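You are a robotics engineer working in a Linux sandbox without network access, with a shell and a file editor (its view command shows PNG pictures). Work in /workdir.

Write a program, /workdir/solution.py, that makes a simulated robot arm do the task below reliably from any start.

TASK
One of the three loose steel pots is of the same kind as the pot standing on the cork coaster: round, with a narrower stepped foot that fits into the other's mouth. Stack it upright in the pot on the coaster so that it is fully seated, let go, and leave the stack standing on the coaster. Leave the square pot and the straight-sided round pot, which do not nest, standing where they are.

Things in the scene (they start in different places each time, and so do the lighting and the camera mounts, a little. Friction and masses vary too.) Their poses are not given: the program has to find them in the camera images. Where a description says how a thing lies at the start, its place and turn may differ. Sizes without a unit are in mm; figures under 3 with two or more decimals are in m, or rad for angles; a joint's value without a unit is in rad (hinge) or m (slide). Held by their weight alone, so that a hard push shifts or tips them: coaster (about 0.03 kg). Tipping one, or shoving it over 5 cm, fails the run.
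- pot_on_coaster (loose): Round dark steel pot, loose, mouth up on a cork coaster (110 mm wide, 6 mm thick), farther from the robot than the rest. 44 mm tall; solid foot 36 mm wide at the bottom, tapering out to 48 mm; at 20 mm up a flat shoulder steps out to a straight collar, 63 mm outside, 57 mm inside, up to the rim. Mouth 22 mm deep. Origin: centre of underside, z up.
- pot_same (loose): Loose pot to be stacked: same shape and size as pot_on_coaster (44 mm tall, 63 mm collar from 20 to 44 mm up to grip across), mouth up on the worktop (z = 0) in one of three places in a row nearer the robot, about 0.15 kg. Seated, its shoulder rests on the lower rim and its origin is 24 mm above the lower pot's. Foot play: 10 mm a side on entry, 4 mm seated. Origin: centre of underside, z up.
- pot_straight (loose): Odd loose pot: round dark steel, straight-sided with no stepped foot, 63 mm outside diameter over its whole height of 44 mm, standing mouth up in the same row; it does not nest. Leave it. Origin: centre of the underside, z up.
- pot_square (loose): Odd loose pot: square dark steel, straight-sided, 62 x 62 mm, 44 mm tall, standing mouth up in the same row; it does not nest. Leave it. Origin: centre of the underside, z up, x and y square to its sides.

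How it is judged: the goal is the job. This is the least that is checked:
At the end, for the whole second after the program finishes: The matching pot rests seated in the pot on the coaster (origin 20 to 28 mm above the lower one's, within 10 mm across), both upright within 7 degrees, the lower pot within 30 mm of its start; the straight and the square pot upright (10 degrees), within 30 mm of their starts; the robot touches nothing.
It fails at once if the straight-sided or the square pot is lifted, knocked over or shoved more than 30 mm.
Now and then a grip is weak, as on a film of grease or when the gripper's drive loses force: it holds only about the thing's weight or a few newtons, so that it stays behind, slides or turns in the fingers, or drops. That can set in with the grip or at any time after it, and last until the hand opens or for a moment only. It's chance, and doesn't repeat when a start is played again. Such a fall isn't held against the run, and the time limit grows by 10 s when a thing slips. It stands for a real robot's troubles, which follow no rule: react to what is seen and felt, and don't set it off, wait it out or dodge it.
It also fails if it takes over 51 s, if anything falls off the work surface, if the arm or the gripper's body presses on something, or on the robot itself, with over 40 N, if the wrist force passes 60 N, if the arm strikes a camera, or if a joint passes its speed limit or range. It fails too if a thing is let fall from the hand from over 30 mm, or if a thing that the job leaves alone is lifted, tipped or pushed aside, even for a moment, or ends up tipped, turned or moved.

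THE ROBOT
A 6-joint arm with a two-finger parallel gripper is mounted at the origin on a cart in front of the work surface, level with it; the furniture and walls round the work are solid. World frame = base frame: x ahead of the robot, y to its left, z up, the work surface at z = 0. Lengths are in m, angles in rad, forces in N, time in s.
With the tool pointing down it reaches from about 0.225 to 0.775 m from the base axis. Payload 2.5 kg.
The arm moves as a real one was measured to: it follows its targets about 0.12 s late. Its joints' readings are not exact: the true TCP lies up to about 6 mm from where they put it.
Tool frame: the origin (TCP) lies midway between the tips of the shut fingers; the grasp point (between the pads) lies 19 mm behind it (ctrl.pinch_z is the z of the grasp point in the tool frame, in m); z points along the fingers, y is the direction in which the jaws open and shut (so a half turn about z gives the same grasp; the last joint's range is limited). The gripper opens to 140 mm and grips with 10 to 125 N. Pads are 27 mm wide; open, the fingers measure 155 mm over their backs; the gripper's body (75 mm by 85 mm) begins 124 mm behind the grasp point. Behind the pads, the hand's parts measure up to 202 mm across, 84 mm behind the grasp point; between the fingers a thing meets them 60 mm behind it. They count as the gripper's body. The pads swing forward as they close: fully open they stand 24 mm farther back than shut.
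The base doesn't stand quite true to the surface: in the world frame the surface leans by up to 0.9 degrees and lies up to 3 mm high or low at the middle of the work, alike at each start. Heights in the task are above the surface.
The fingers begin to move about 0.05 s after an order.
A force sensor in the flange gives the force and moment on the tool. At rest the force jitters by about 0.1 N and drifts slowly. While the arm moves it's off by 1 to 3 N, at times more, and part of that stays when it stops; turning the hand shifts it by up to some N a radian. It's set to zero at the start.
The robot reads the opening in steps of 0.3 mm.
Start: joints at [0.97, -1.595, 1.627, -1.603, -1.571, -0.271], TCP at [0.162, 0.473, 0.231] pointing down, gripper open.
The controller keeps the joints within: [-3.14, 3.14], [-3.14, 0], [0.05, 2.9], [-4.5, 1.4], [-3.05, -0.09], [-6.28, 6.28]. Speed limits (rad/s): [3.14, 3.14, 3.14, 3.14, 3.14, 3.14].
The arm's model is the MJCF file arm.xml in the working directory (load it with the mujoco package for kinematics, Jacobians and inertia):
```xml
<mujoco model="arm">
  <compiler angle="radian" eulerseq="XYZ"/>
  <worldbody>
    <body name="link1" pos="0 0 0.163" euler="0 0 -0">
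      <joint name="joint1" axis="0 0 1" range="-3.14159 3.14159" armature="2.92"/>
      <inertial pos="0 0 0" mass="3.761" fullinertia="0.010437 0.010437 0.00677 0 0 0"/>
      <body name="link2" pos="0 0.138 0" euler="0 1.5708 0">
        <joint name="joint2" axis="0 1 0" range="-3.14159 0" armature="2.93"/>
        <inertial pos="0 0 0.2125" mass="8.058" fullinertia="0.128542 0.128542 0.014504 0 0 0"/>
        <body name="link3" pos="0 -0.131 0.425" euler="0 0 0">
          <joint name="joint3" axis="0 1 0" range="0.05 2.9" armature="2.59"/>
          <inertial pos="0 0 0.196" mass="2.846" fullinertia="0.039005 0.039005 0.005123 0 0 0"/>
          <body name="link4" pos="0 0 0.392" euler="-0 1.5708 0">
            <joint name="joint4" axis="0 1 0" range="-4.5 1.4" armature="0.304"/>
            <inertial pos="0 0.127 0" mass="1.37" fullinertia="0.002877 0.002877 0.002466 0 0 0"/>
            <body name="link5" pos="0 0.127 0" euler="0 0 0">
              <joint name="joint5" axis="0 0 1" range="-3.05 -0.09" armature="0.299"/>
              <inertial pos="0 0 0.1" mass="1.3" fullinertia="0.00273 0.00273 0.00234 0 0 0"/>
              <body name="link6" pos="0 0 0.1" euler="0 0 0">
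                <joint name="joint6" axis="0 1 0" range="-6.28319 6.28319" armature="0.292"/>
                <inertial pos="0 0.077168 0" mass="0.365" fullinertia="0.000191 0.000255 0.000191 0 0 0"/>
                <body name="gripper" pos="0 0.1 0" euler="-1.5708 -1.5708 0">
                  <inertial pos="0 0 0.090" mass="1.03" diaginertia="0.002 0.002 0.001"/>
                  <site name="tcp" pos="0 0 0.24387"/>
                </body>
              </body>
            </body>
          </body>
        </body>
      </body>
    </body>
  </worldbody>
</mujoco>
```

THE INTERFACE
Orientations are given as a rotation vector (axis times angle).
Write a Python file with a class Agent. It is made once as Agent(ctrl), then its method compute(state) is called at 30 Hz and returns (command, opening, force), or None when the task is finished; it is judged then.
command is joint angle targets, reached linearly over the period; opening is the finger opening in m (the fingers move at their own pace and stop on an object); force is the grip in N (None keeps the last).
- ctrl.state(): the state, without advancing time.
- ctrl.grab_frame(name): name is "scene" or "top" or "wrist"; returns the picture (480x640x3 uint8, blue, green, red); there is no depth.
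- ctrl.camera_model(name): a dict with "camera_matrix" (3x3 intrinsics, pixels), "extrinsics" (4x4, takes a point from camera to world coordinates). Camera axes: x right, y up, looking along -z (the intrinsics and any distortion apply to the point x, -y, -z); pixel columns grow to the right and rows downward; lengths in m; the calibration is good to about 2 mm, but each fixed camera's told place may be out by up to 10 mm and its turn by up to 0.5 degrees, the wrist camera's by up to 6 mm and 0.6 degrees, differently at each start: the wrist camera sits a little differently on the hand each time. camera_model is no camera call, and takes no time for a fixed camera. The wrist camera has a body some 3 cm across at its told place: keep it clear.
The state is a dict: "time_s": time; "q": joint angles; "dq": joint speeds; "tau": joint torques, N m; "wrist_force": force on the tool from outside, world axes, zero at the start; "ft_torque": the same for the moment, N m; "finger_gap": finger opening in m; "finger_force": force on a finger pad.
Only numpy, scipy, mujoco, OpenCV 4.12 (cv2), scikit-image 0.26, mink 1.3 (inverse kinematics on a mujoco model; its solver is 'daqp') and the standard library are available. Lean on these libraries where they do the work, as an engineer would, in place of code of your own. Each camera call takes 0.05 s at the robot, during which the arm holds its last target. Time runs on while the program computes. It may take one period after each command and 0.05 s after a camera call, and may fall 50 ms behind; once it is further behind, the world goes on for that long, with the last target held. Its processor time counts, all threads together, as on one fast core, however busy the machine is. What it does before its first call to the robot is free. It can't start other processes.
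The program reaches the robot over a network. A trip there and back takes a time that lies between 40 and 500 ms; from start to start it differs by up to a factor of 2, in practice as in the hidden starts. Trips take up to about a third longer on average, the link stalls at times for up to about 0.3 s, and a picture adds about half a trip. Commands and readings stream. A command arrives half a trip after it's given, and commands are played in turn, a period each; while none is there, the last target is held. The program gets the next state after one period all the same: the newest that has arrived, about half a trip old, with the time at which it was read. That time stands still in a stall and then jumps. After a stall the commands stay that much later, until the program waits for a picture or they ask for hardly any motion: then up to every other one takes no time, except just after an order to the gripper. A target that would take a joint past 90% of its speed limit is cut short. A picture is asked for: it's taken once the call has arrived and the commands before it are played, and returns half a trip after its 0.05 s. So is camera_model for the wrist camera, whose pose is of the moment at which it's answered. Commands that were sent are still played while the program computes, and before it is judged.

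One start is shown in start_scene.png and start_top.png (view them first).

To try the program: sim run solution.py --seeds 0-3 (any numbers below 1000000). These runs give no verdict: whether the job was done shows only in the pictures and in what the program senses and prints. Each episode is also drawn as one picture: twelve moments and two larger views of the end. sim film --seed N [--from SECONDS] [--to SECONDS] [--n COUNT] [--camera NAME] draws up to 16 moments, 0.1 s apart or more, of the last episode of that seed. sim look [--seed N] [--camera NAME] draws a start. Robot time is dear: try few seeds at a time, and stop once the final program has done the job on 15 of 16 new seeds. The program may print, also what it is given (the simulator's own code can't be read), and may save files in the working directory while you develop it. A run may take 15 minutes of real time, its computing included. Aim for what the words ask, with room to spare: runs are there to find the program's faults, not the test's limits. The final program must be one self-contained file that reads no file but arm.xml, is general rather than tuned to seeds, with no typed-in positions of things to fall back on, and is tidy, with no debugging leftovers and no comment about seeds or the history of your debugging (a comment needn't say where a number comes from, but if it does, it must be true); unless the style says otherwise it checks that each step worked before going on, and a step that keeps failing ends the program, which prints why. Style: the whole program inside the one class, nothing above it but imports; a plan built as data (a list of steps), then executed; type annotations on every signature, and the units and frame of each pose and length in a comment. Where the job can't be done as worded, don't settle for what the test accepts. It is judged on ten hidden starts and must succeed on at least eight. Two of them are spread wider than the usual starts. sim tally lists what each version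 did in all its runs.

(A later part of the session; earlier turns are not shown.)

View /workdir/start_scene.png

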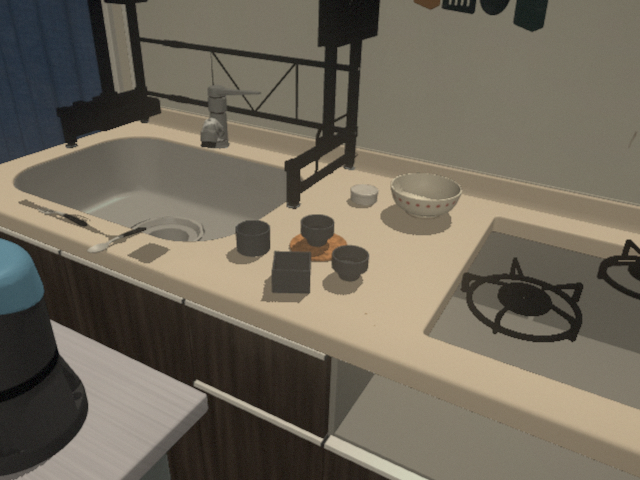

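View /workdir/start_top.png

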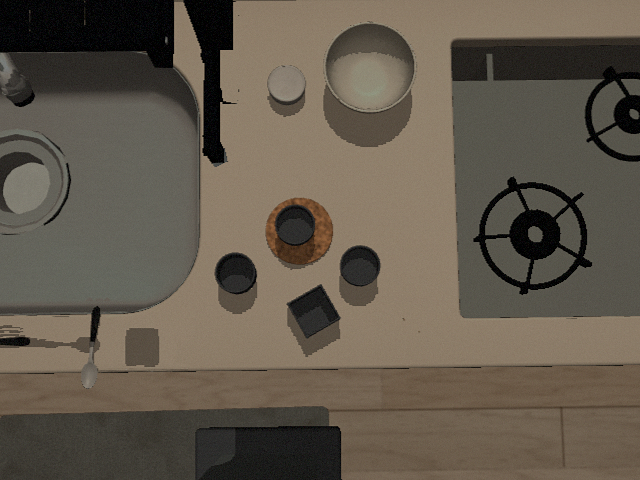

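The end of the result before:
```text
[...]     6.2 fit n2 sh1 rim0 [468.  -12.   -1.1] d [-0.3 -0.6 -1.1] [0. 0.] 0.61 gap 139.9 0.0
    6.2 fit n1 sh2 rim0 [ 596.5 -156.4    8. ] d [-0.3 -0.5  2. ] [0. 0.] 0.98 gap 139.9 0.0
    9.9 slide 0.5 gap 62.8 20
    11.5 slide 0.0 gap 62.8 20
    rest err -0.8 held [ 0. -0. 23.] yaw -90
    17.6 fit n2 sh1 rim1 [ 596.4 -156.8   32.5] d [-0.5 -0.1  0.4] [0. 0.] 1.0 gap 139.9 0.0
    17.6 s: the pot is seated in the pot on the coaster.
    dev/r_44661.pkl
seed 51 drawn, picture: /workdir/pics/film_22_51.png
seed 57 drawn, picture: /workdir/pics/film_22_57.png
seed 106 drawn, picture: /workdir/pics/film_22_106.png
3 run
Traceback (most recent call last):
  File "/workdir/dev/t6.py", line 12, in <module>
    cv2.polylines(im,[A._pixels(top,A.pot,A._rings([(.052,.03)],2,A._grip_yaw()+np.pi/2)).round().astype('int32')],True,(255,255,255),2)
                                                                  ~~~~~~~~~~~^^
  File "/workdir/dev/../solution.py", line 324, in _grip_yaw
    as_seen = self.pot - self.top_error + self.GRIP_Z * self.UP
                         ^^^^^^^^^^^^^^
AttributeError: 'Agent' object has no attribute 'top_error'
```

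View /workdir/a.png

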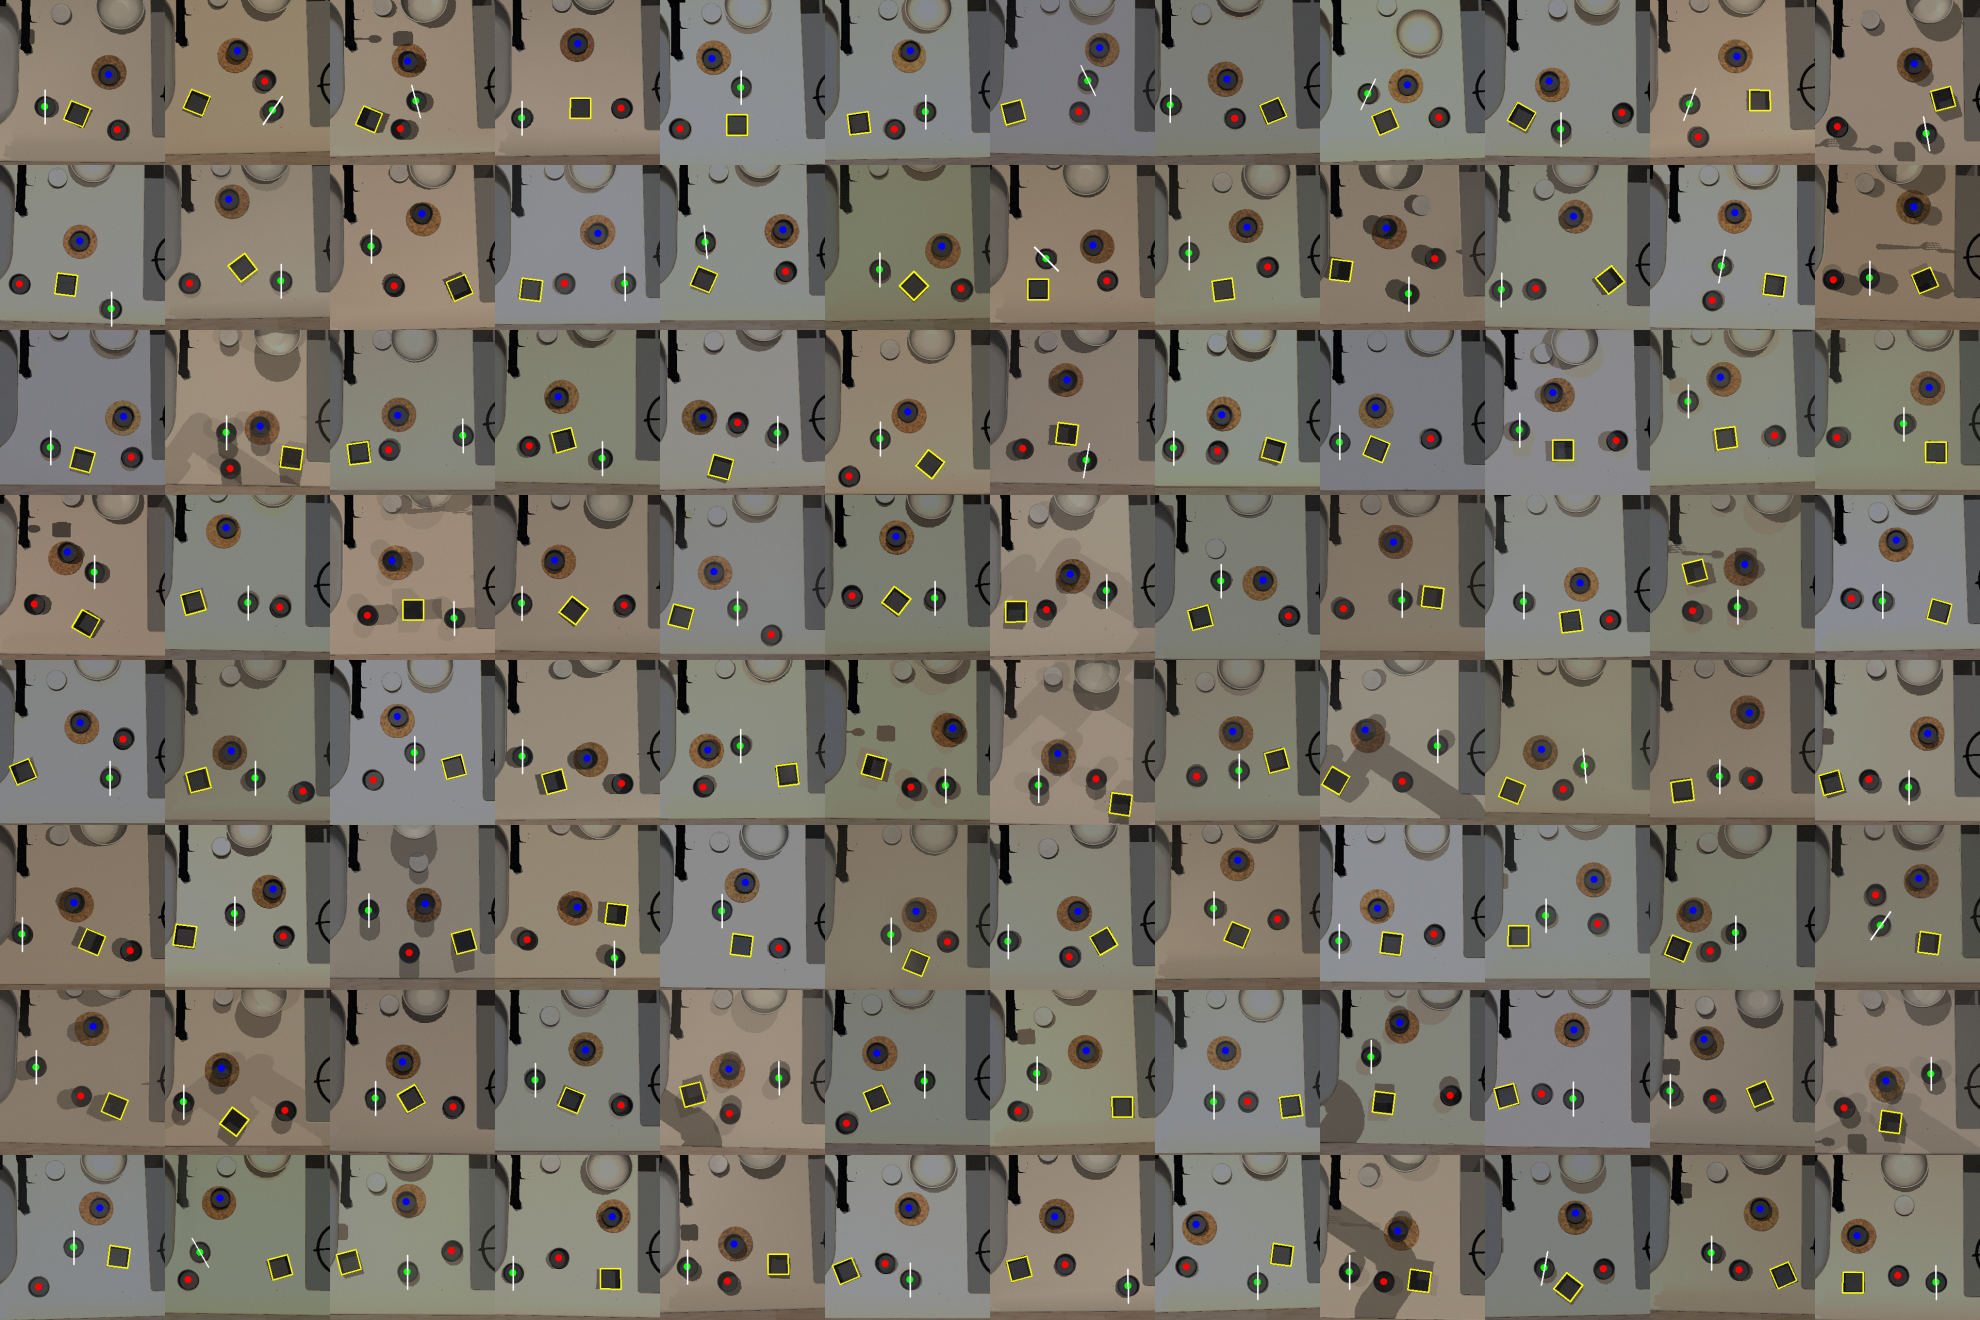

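```bash
cd /workdir; (cat solution.py dev/wrap.txt; cat <<'E'
    def _grip(s):
        first=not s.handled
        if first: s.GRIP_Z=.036
        yield from super()._grip()
        if first: s.GRIP_Z=.026; s.held=s.held-[0,0,.010]
E
) > inject.py; sim run inject.py --seeds 45; sim run solution.py --seeds 1000-1007
```

```text
seed 45: ran (34.53 s, 0.92 s of it while the program computed)
  peaks (forces smoothed over 0.04 s; joint_speed as a share of its limit): {'wrist_N': 8.61, 'joint_speed': 0.53}
  printed:
    ev [-0.89, 0.89]
    7.0 fit n2 sh2 rim0 [ 582.8 -290.9    3.1] d [ 0.7 -0.4  3.1] [0. 0.] 0.99 gap 139.9 0.0
    7.0 fit n2 sh1 rim0 [ 582.9 -290.7    2.6] d [ 0.  -1.8  2.6] [0. 0.] 0.6 gap 139.9 0.0
    7.0 fit n1 sh2 rim0 [693.6 -96.9   7.6] d [ 0.8 -0.8  1.6] [0. 0.] 0.98 gap 139.9 0.0
    10.4 slide 11.0 gap 62.3 20
    10.4 s: step 'lift the pot' failed: the pot has slid or sits askew in the fingers
    10.7 slide 0.0 gap 62.3 20
    rest err -0.6 held [ 0.  -0.  33.5] yaw -90
    17.7 fit n1 sh2 rim0 [ 582.1 -291.1    3.5] d [0.2 0.2 0.4] [0. 0.] 0.99 gap 139.9 0.0
    22.0 fit n2 sh2 rim0 [ 581.7 -291.3    3. ] d [-0.3  0.2 -0.5] [-0.8  0.5] 0.97 gap 139.9 0.0
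    22.0 fit n2 sh2 rim0 [ 581.7 -291.4    3. ] d [-0. -0.  0.] [-0.8  0.5] 0.97 gap 139.9 0.0
    22.0 fit n1 sh2 rim0 [693.7 -96.9   7.6] d [ 0.2 -0.4  0. ] [0. 0.] 0.99 gap 139.9 0.0
    25.5 slide 0.0 gap 62.8 20
    27.1 slide 0.0 gap 62.8 20
    rest err -0.0 held [ 0.4  0.2 22.5] yaw -90
    33.1 fit n2 sh1 rim1 [693.1 -96.8  31.3] d [ 0.3  0.5 -0.3] [0. 0.] 0.97 gap 139.9 0.0
    33.1 s: the pot is seated in the pot on the coaster.
    dev/r_50081.pkl
seed 45 drawn, picture: /workdir/pics/film_23_45.png
1 run
seed 1000: ran (18.06 s, 0.72 s of it while the program computed)
  peaks (forces smoothed over 0.04 s; joint_speed as a share of its limit): {'wrist_N': 9.0, 'joint_speed': 0.46}
  printed:
    16.6 s: the pot is seated in the pot on the coaster.
seed 1001: ran (19.62 s, 0.71 s of it while the program computed)
  peaks (forces smoothed over 0.04 s; joint_speed as a share of its limit): {'wrist_N': 11.5, 'joint_speed': 0.75}
  printed:
    18.2 s: the pot is seated in the pot on the coaster.
seed 1002: ran (19.55 s, 0.77 s of it while the program computed)
  peaks (forces smoothed over 0.04 s; joint_speed as a share of its limit): {'wrist_N': 8.25, 'joint_speed': 0.53}
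  printed:
    18.1 s: the pot is seated in the pot on the coaster.
seed 1003: ran (20.43 s, 0.78 s of it while the program computed)
  peaks (forces smoothed over 0.04 s; joint_speed as a share of its limit): {'wrist_N': 12.7, 'joint_speed': 0.49}
  printed:
    18.9 s: the pot is seated in the pot on the coaster.
seed 1004: ran (18.38 s, 0.73 s of it while the program computed)
  peaks (forces smoothed over 0.04 s; joint_speed as a share of its limit): {'wrist_N': 10.4, 'joint_speed': 0.5}
  printed:
    16.9 s: the pot is seated in the pot on the coaster.
seed 1005: ran (19.76 s, 0.69 s of it while the program computed)
  peaks (forces smoothed over 0.04 s; joint_speed as a share of its limit): {'wrist_N': 10.3, 'joint_speed': 0.55}
  printed:
    18.3 s: the pot is seated in the pot on the coaster.
seed 1006: ran (19.66 s, 0.71 s of it while the program computed)
  peaks (forces smoothed over 0.04 s; joint_speed as a share of its limit): {'wrist_N': 9.63, 'joint_speed': 0.68}
  printed:
    18.2 s: the pot is seated in the pot on the coaster.
seed 1007: ran (18.74 s, 0.75 s of it while the program computed)
  peaks (forces smoothed over 0.04 s; joint_speed as a share of its limit): {'wrist_N': 12.61, 'joint_speed': 0.59}
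  printed:
    17.3 s: the pot is seated in the pot on the coaster.
seed 1000 drawn, picture: /workdir/pics/film_31_1000.png
seed 1001 drawn, picture: /workdir/pics/film_31_1001.png
seed 1002 drawn, picture: /workdir/pics/film_31_1002.png
seed 1003 drawn, picture: /workdir/pics/film_31_1003.png
seed 1004 drawn, picture: /workdir/pics/film_31_1004.png
seed 1005 drawn, picture: /workdir/pics/film_31_1005.png
seed 1006 drawn, picture: /workdir/pics/film_31_1006.png
seed 1007 drawn, picture: /workdir/pics/film_31_1007.png
8 run
```

```bash
cd /workdir; sim run solution.py --seeds 1008-1015 | grep -v drawn; sim tally; python -c "
import cv2,glob,numpy as np
o=[]
for s in range(1000,1016):
    im=cv2.imread(glob.glob(f'pics/film_*_{s}.png')[0])
    a=cv2.resize(im[60:160,90:220],None,fx=3.6,fy=3.6,interpolation=2);b=cv2.resize(im[510:610,990:1120],None,fx=3.6,fy=3.6,interpolation=2)
    cv2.putText(a,str(s),(5,25),0,.8,(0,0,255),2);o.append(np.hstack([a,b]))
cv2.imwrite('a.png',np.vstack([np.hstack(o[i:i+2]) for i in range(0,8,2)]));cv2.imwrite('b.png',np.vstack([np.hstack(o[i:i+2]) for i in range(8,16,2)]))"
```

View /workdir/a.png

View /workdir/b.png

```text
seed 1008: ran (18.81 s, 0.76 s of it while the program computed)
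  peaks (forces smoothed over 0.04 s; joint_speed as a share of its limit): {'wrist_N': 12.29, 'joint_speed': 0.53}
  printed:
    17.3 s: the pot is seated in the pot on the coaster.
seed 1009: ran (19.16 s, 0.72 s of it while the program computed)
  peaks (forces smoothed over 0.04 s; joint_speed as a share of its limit): {'wrist_N': 9.47, 'joint_speed': 0.46}
  printed:
    17.7 s: the pot is seated in the pot on the coaster.
seed 1010: ran (19.65 s, 0.75 s of it while the program computed)
  peaks (forces smoothed over 0.04 s; joint_speed as a share of its limit): {'wrist_N': 7.13, 'joint_speed': 0.63}
  printed:
    18.2 s: the pot is seated in the pot on the coaster.
seed 1011: ran (19.48 s, 0.76 s of it while the program computed)
  peaks (forces smoothed over 0.04 s; joint_speed as a share of its limit): {'wrist_N': 10.69, 'joint_speed': 0.49}
  printed:
    18.0 s: the pot is seated in the pot on the coaster.
seed 1012: ran (20.44 s, 0.73 s of it while the program computed)
  peaks (forces smoothed over 0.04 s; joint_speed as a share of its limit): {'wrist_N': 13.86, 'joint_speed': 0.52}
  printed:
    18.9 s: the pot is seated in the pot on the coaster.
seed 1013: ran (18.97 s, 0.78 s of it while the program computed)
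  peaks (forces smoothed over 0.04 s; joint_speed as a share of its limit): {'wrist_N': 5.24, 'joint_speed': 0.54}
  printed:
    17.5 s: the pot is seated in the pot on the coaster.
seed 1014: ran (20.46 s, 0.81 s of it while the program computed)
  peaks (forces smoothed over 0.04 s; joint_speed as a share of its limit): {'wrist_N': 10.98, 'joint_speed': 0.66}
  printed:
    19.0 s: the pot is seated in the pot on the coaster.
seed 1015: ran (19.06 s, 0.8 s of it while the program computed)
  peaks (forces smoothed over 0.04 s; joint_speed as a share of its limit): {'wrist_N': 8.59, 'joint_speed': 0.55}
  printed:
    17.6 s: the pot is seated in the pot on the coaster.
8 run
versions 1-1: 2 runs
version 2, probe1.py: 3 runs, on seeds 20,23,25; peak wrist force 4 N, highest fall 0 mm, largest shift of a thing to be left alone 0 mm
version 3, debug.py: 2 runs, on seeds 0-1; peak wrist force 20 N, highest fall 9 mm, largest shift of a thing to be left alone 0 mm
version 4, debug.py: 6 runs, on seeds 0,8,20,23,25-26; peak wrist force 13 N, highest fall 0 mm, largest shift of a thing to be left alone 0 mm
version 5, inject.py: 1 runs, on seeds 40; peak wrist force 12 N, highest fall 0 mm, largest shift of a thing to be left alone 0 mm
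version 6, inject.py: 1 runs, on seeds 41; peak wrist force 16 N, highest fall 48 mm, largest shift of a thing to be left alone 0 mm
version 7, inject.py: 1 runs, on seeds 42; peak wrist force 13 N, highest fall 38 mm, largest shift of a thing to be left alone 4 mm
version 8, inject.py: 1 runs, on seeds 43; peak wrist force 7 N, highest fall 8 mm, largest shift of a thing to be left alone 2 mm
version 9, inject.py: 1 runs, on seeds 44; peak wrist force 51 N, highest fall 13 mm, largest shift of a thing to be left alone 0 mm
version 10, inject.py: 1 runs, on seeds 44; peak wrist force 6 N, highest fall 11 mm, largest shift of a thing to be left alone 1 mm
version 11, debug.py: 3 runs, on seeds 51,57,106; peak wrist force 12 N, highest fall 0 mm, largest shift of a thing to be left alone 0 mm
version 12, inject.py: 1 runs, on seeds 45; peak wrist force 9 N, highest fall 0 mm, largest shift of a thing to be left alone 0 mm
version 13, solution.py as it stands: 16 runs, on seeds 1000-1015; peak wrist force 14 N, highest fall 0 mm, largest shift of a thing to be left alone 0 mm
```

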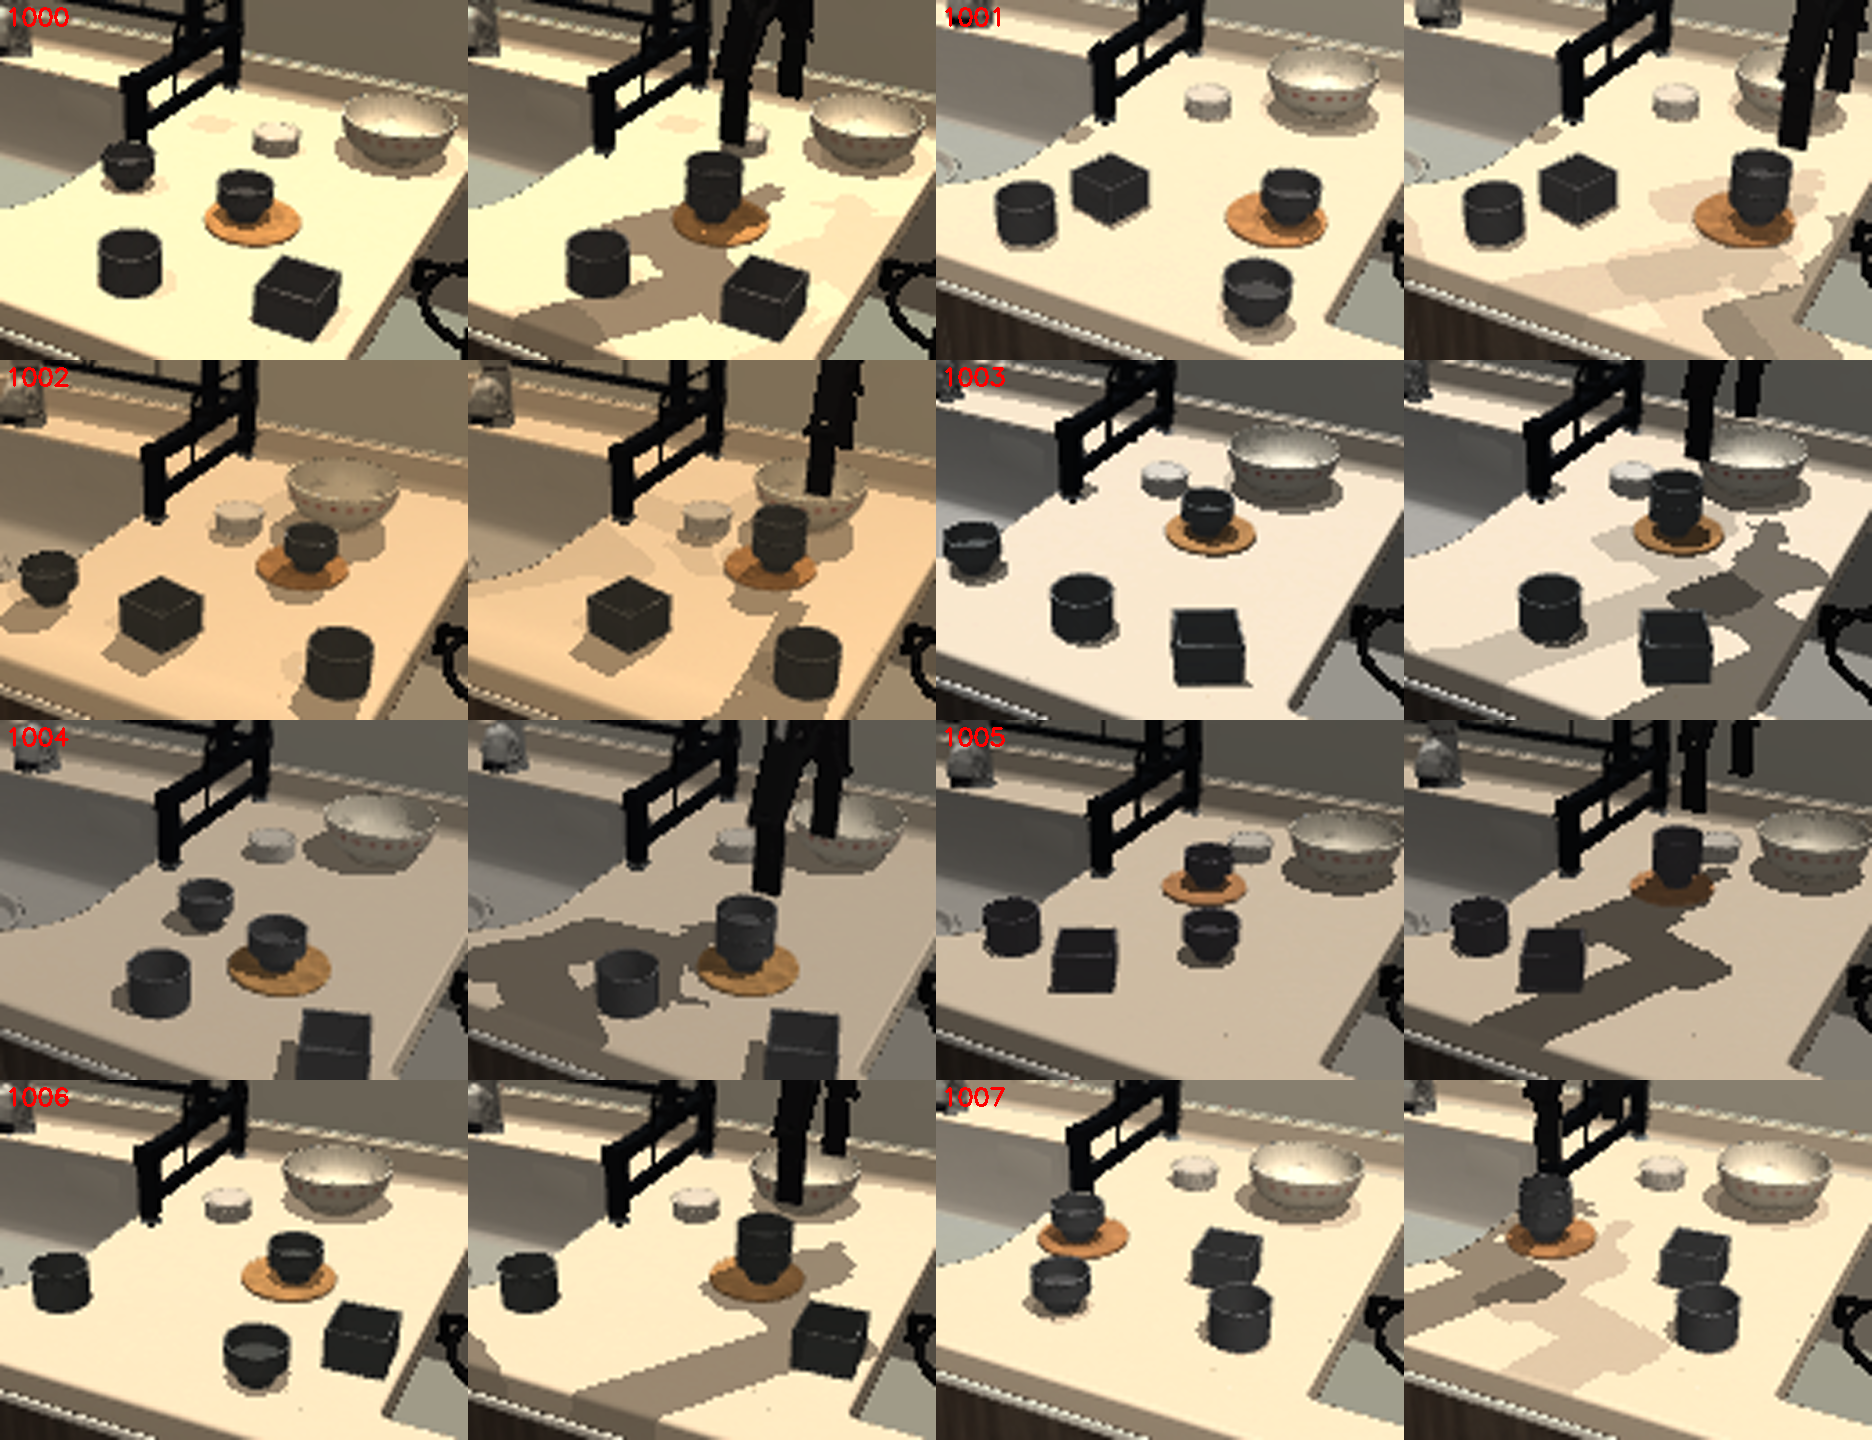

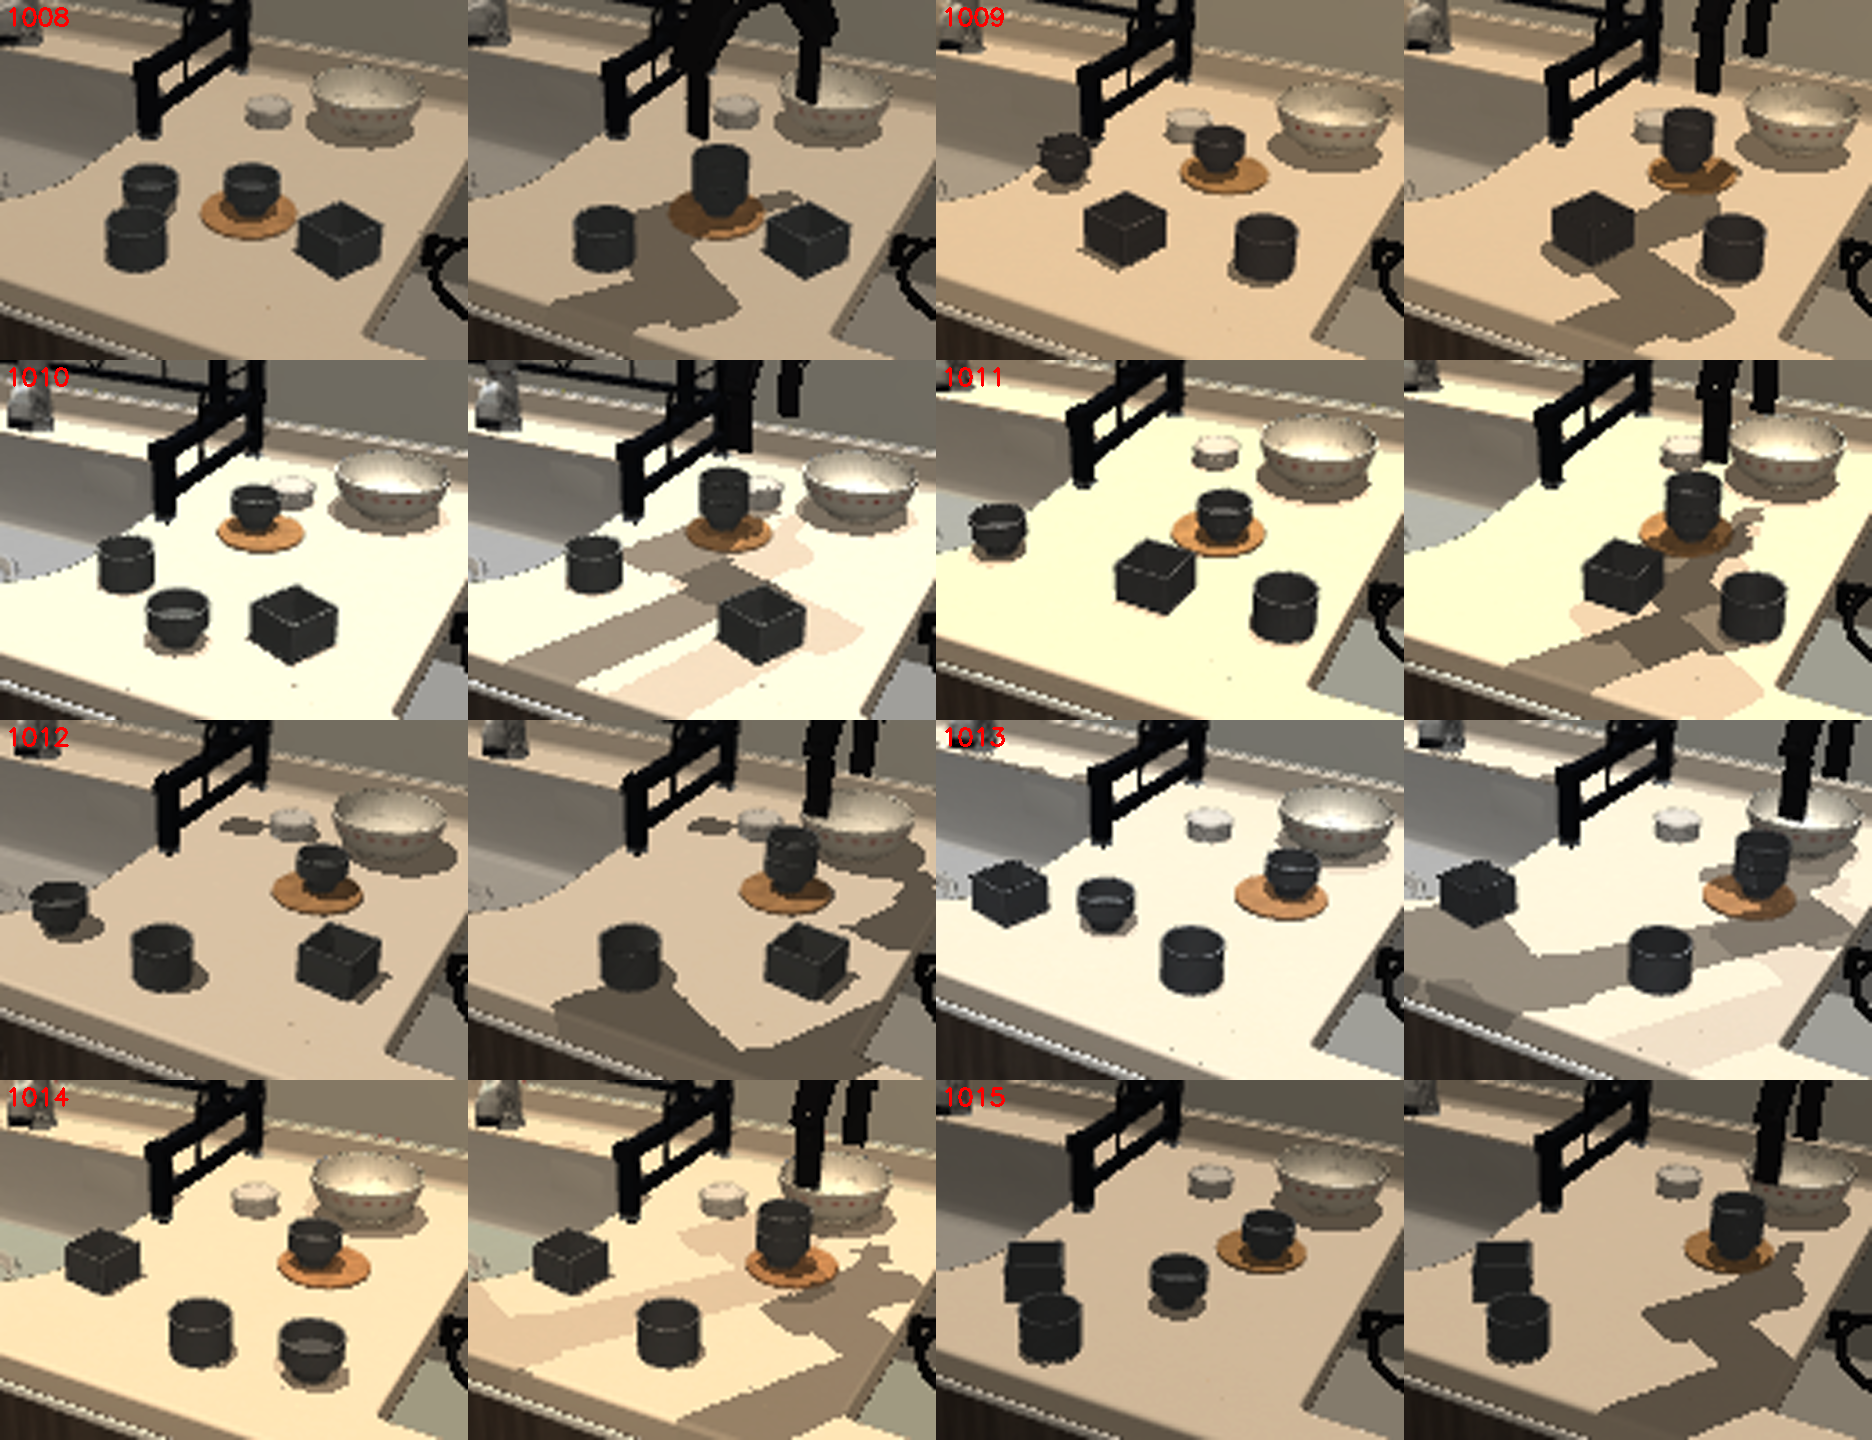

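```bash
cd /workdir; rm -rf dev debug.py inject.py probe0.py probe1.py a.png b.png __pycache__; python - <<'E'
import ast
t=ast.parse(open('solution.py').read())
print({type(n).__name__ for n in t.body})
print('unannotated:',[f.name for f in ast.walk(t) if isinstance(f,ast.FunctionDef) and (f.returns is None or any(a.annotation is None and a.arg!='self' for a in f.args.args))])
E
grep -niE 'seed|dbg|debug|pickle|open\(' solution.py; ls; sim tally | tail -1
```

```text
{'ClassDef', 'Import', 'ImportFrom'}
unannotated: []
arm.xml
pics
solution.py
start_scene.png
start_top.png
version 13, solution.py as it stands: 16 runs, on seeds 1000-1015; peak wrist force 14 N, highest fall 0 mm, largest shift of a thing to be left alone 0 mm
```

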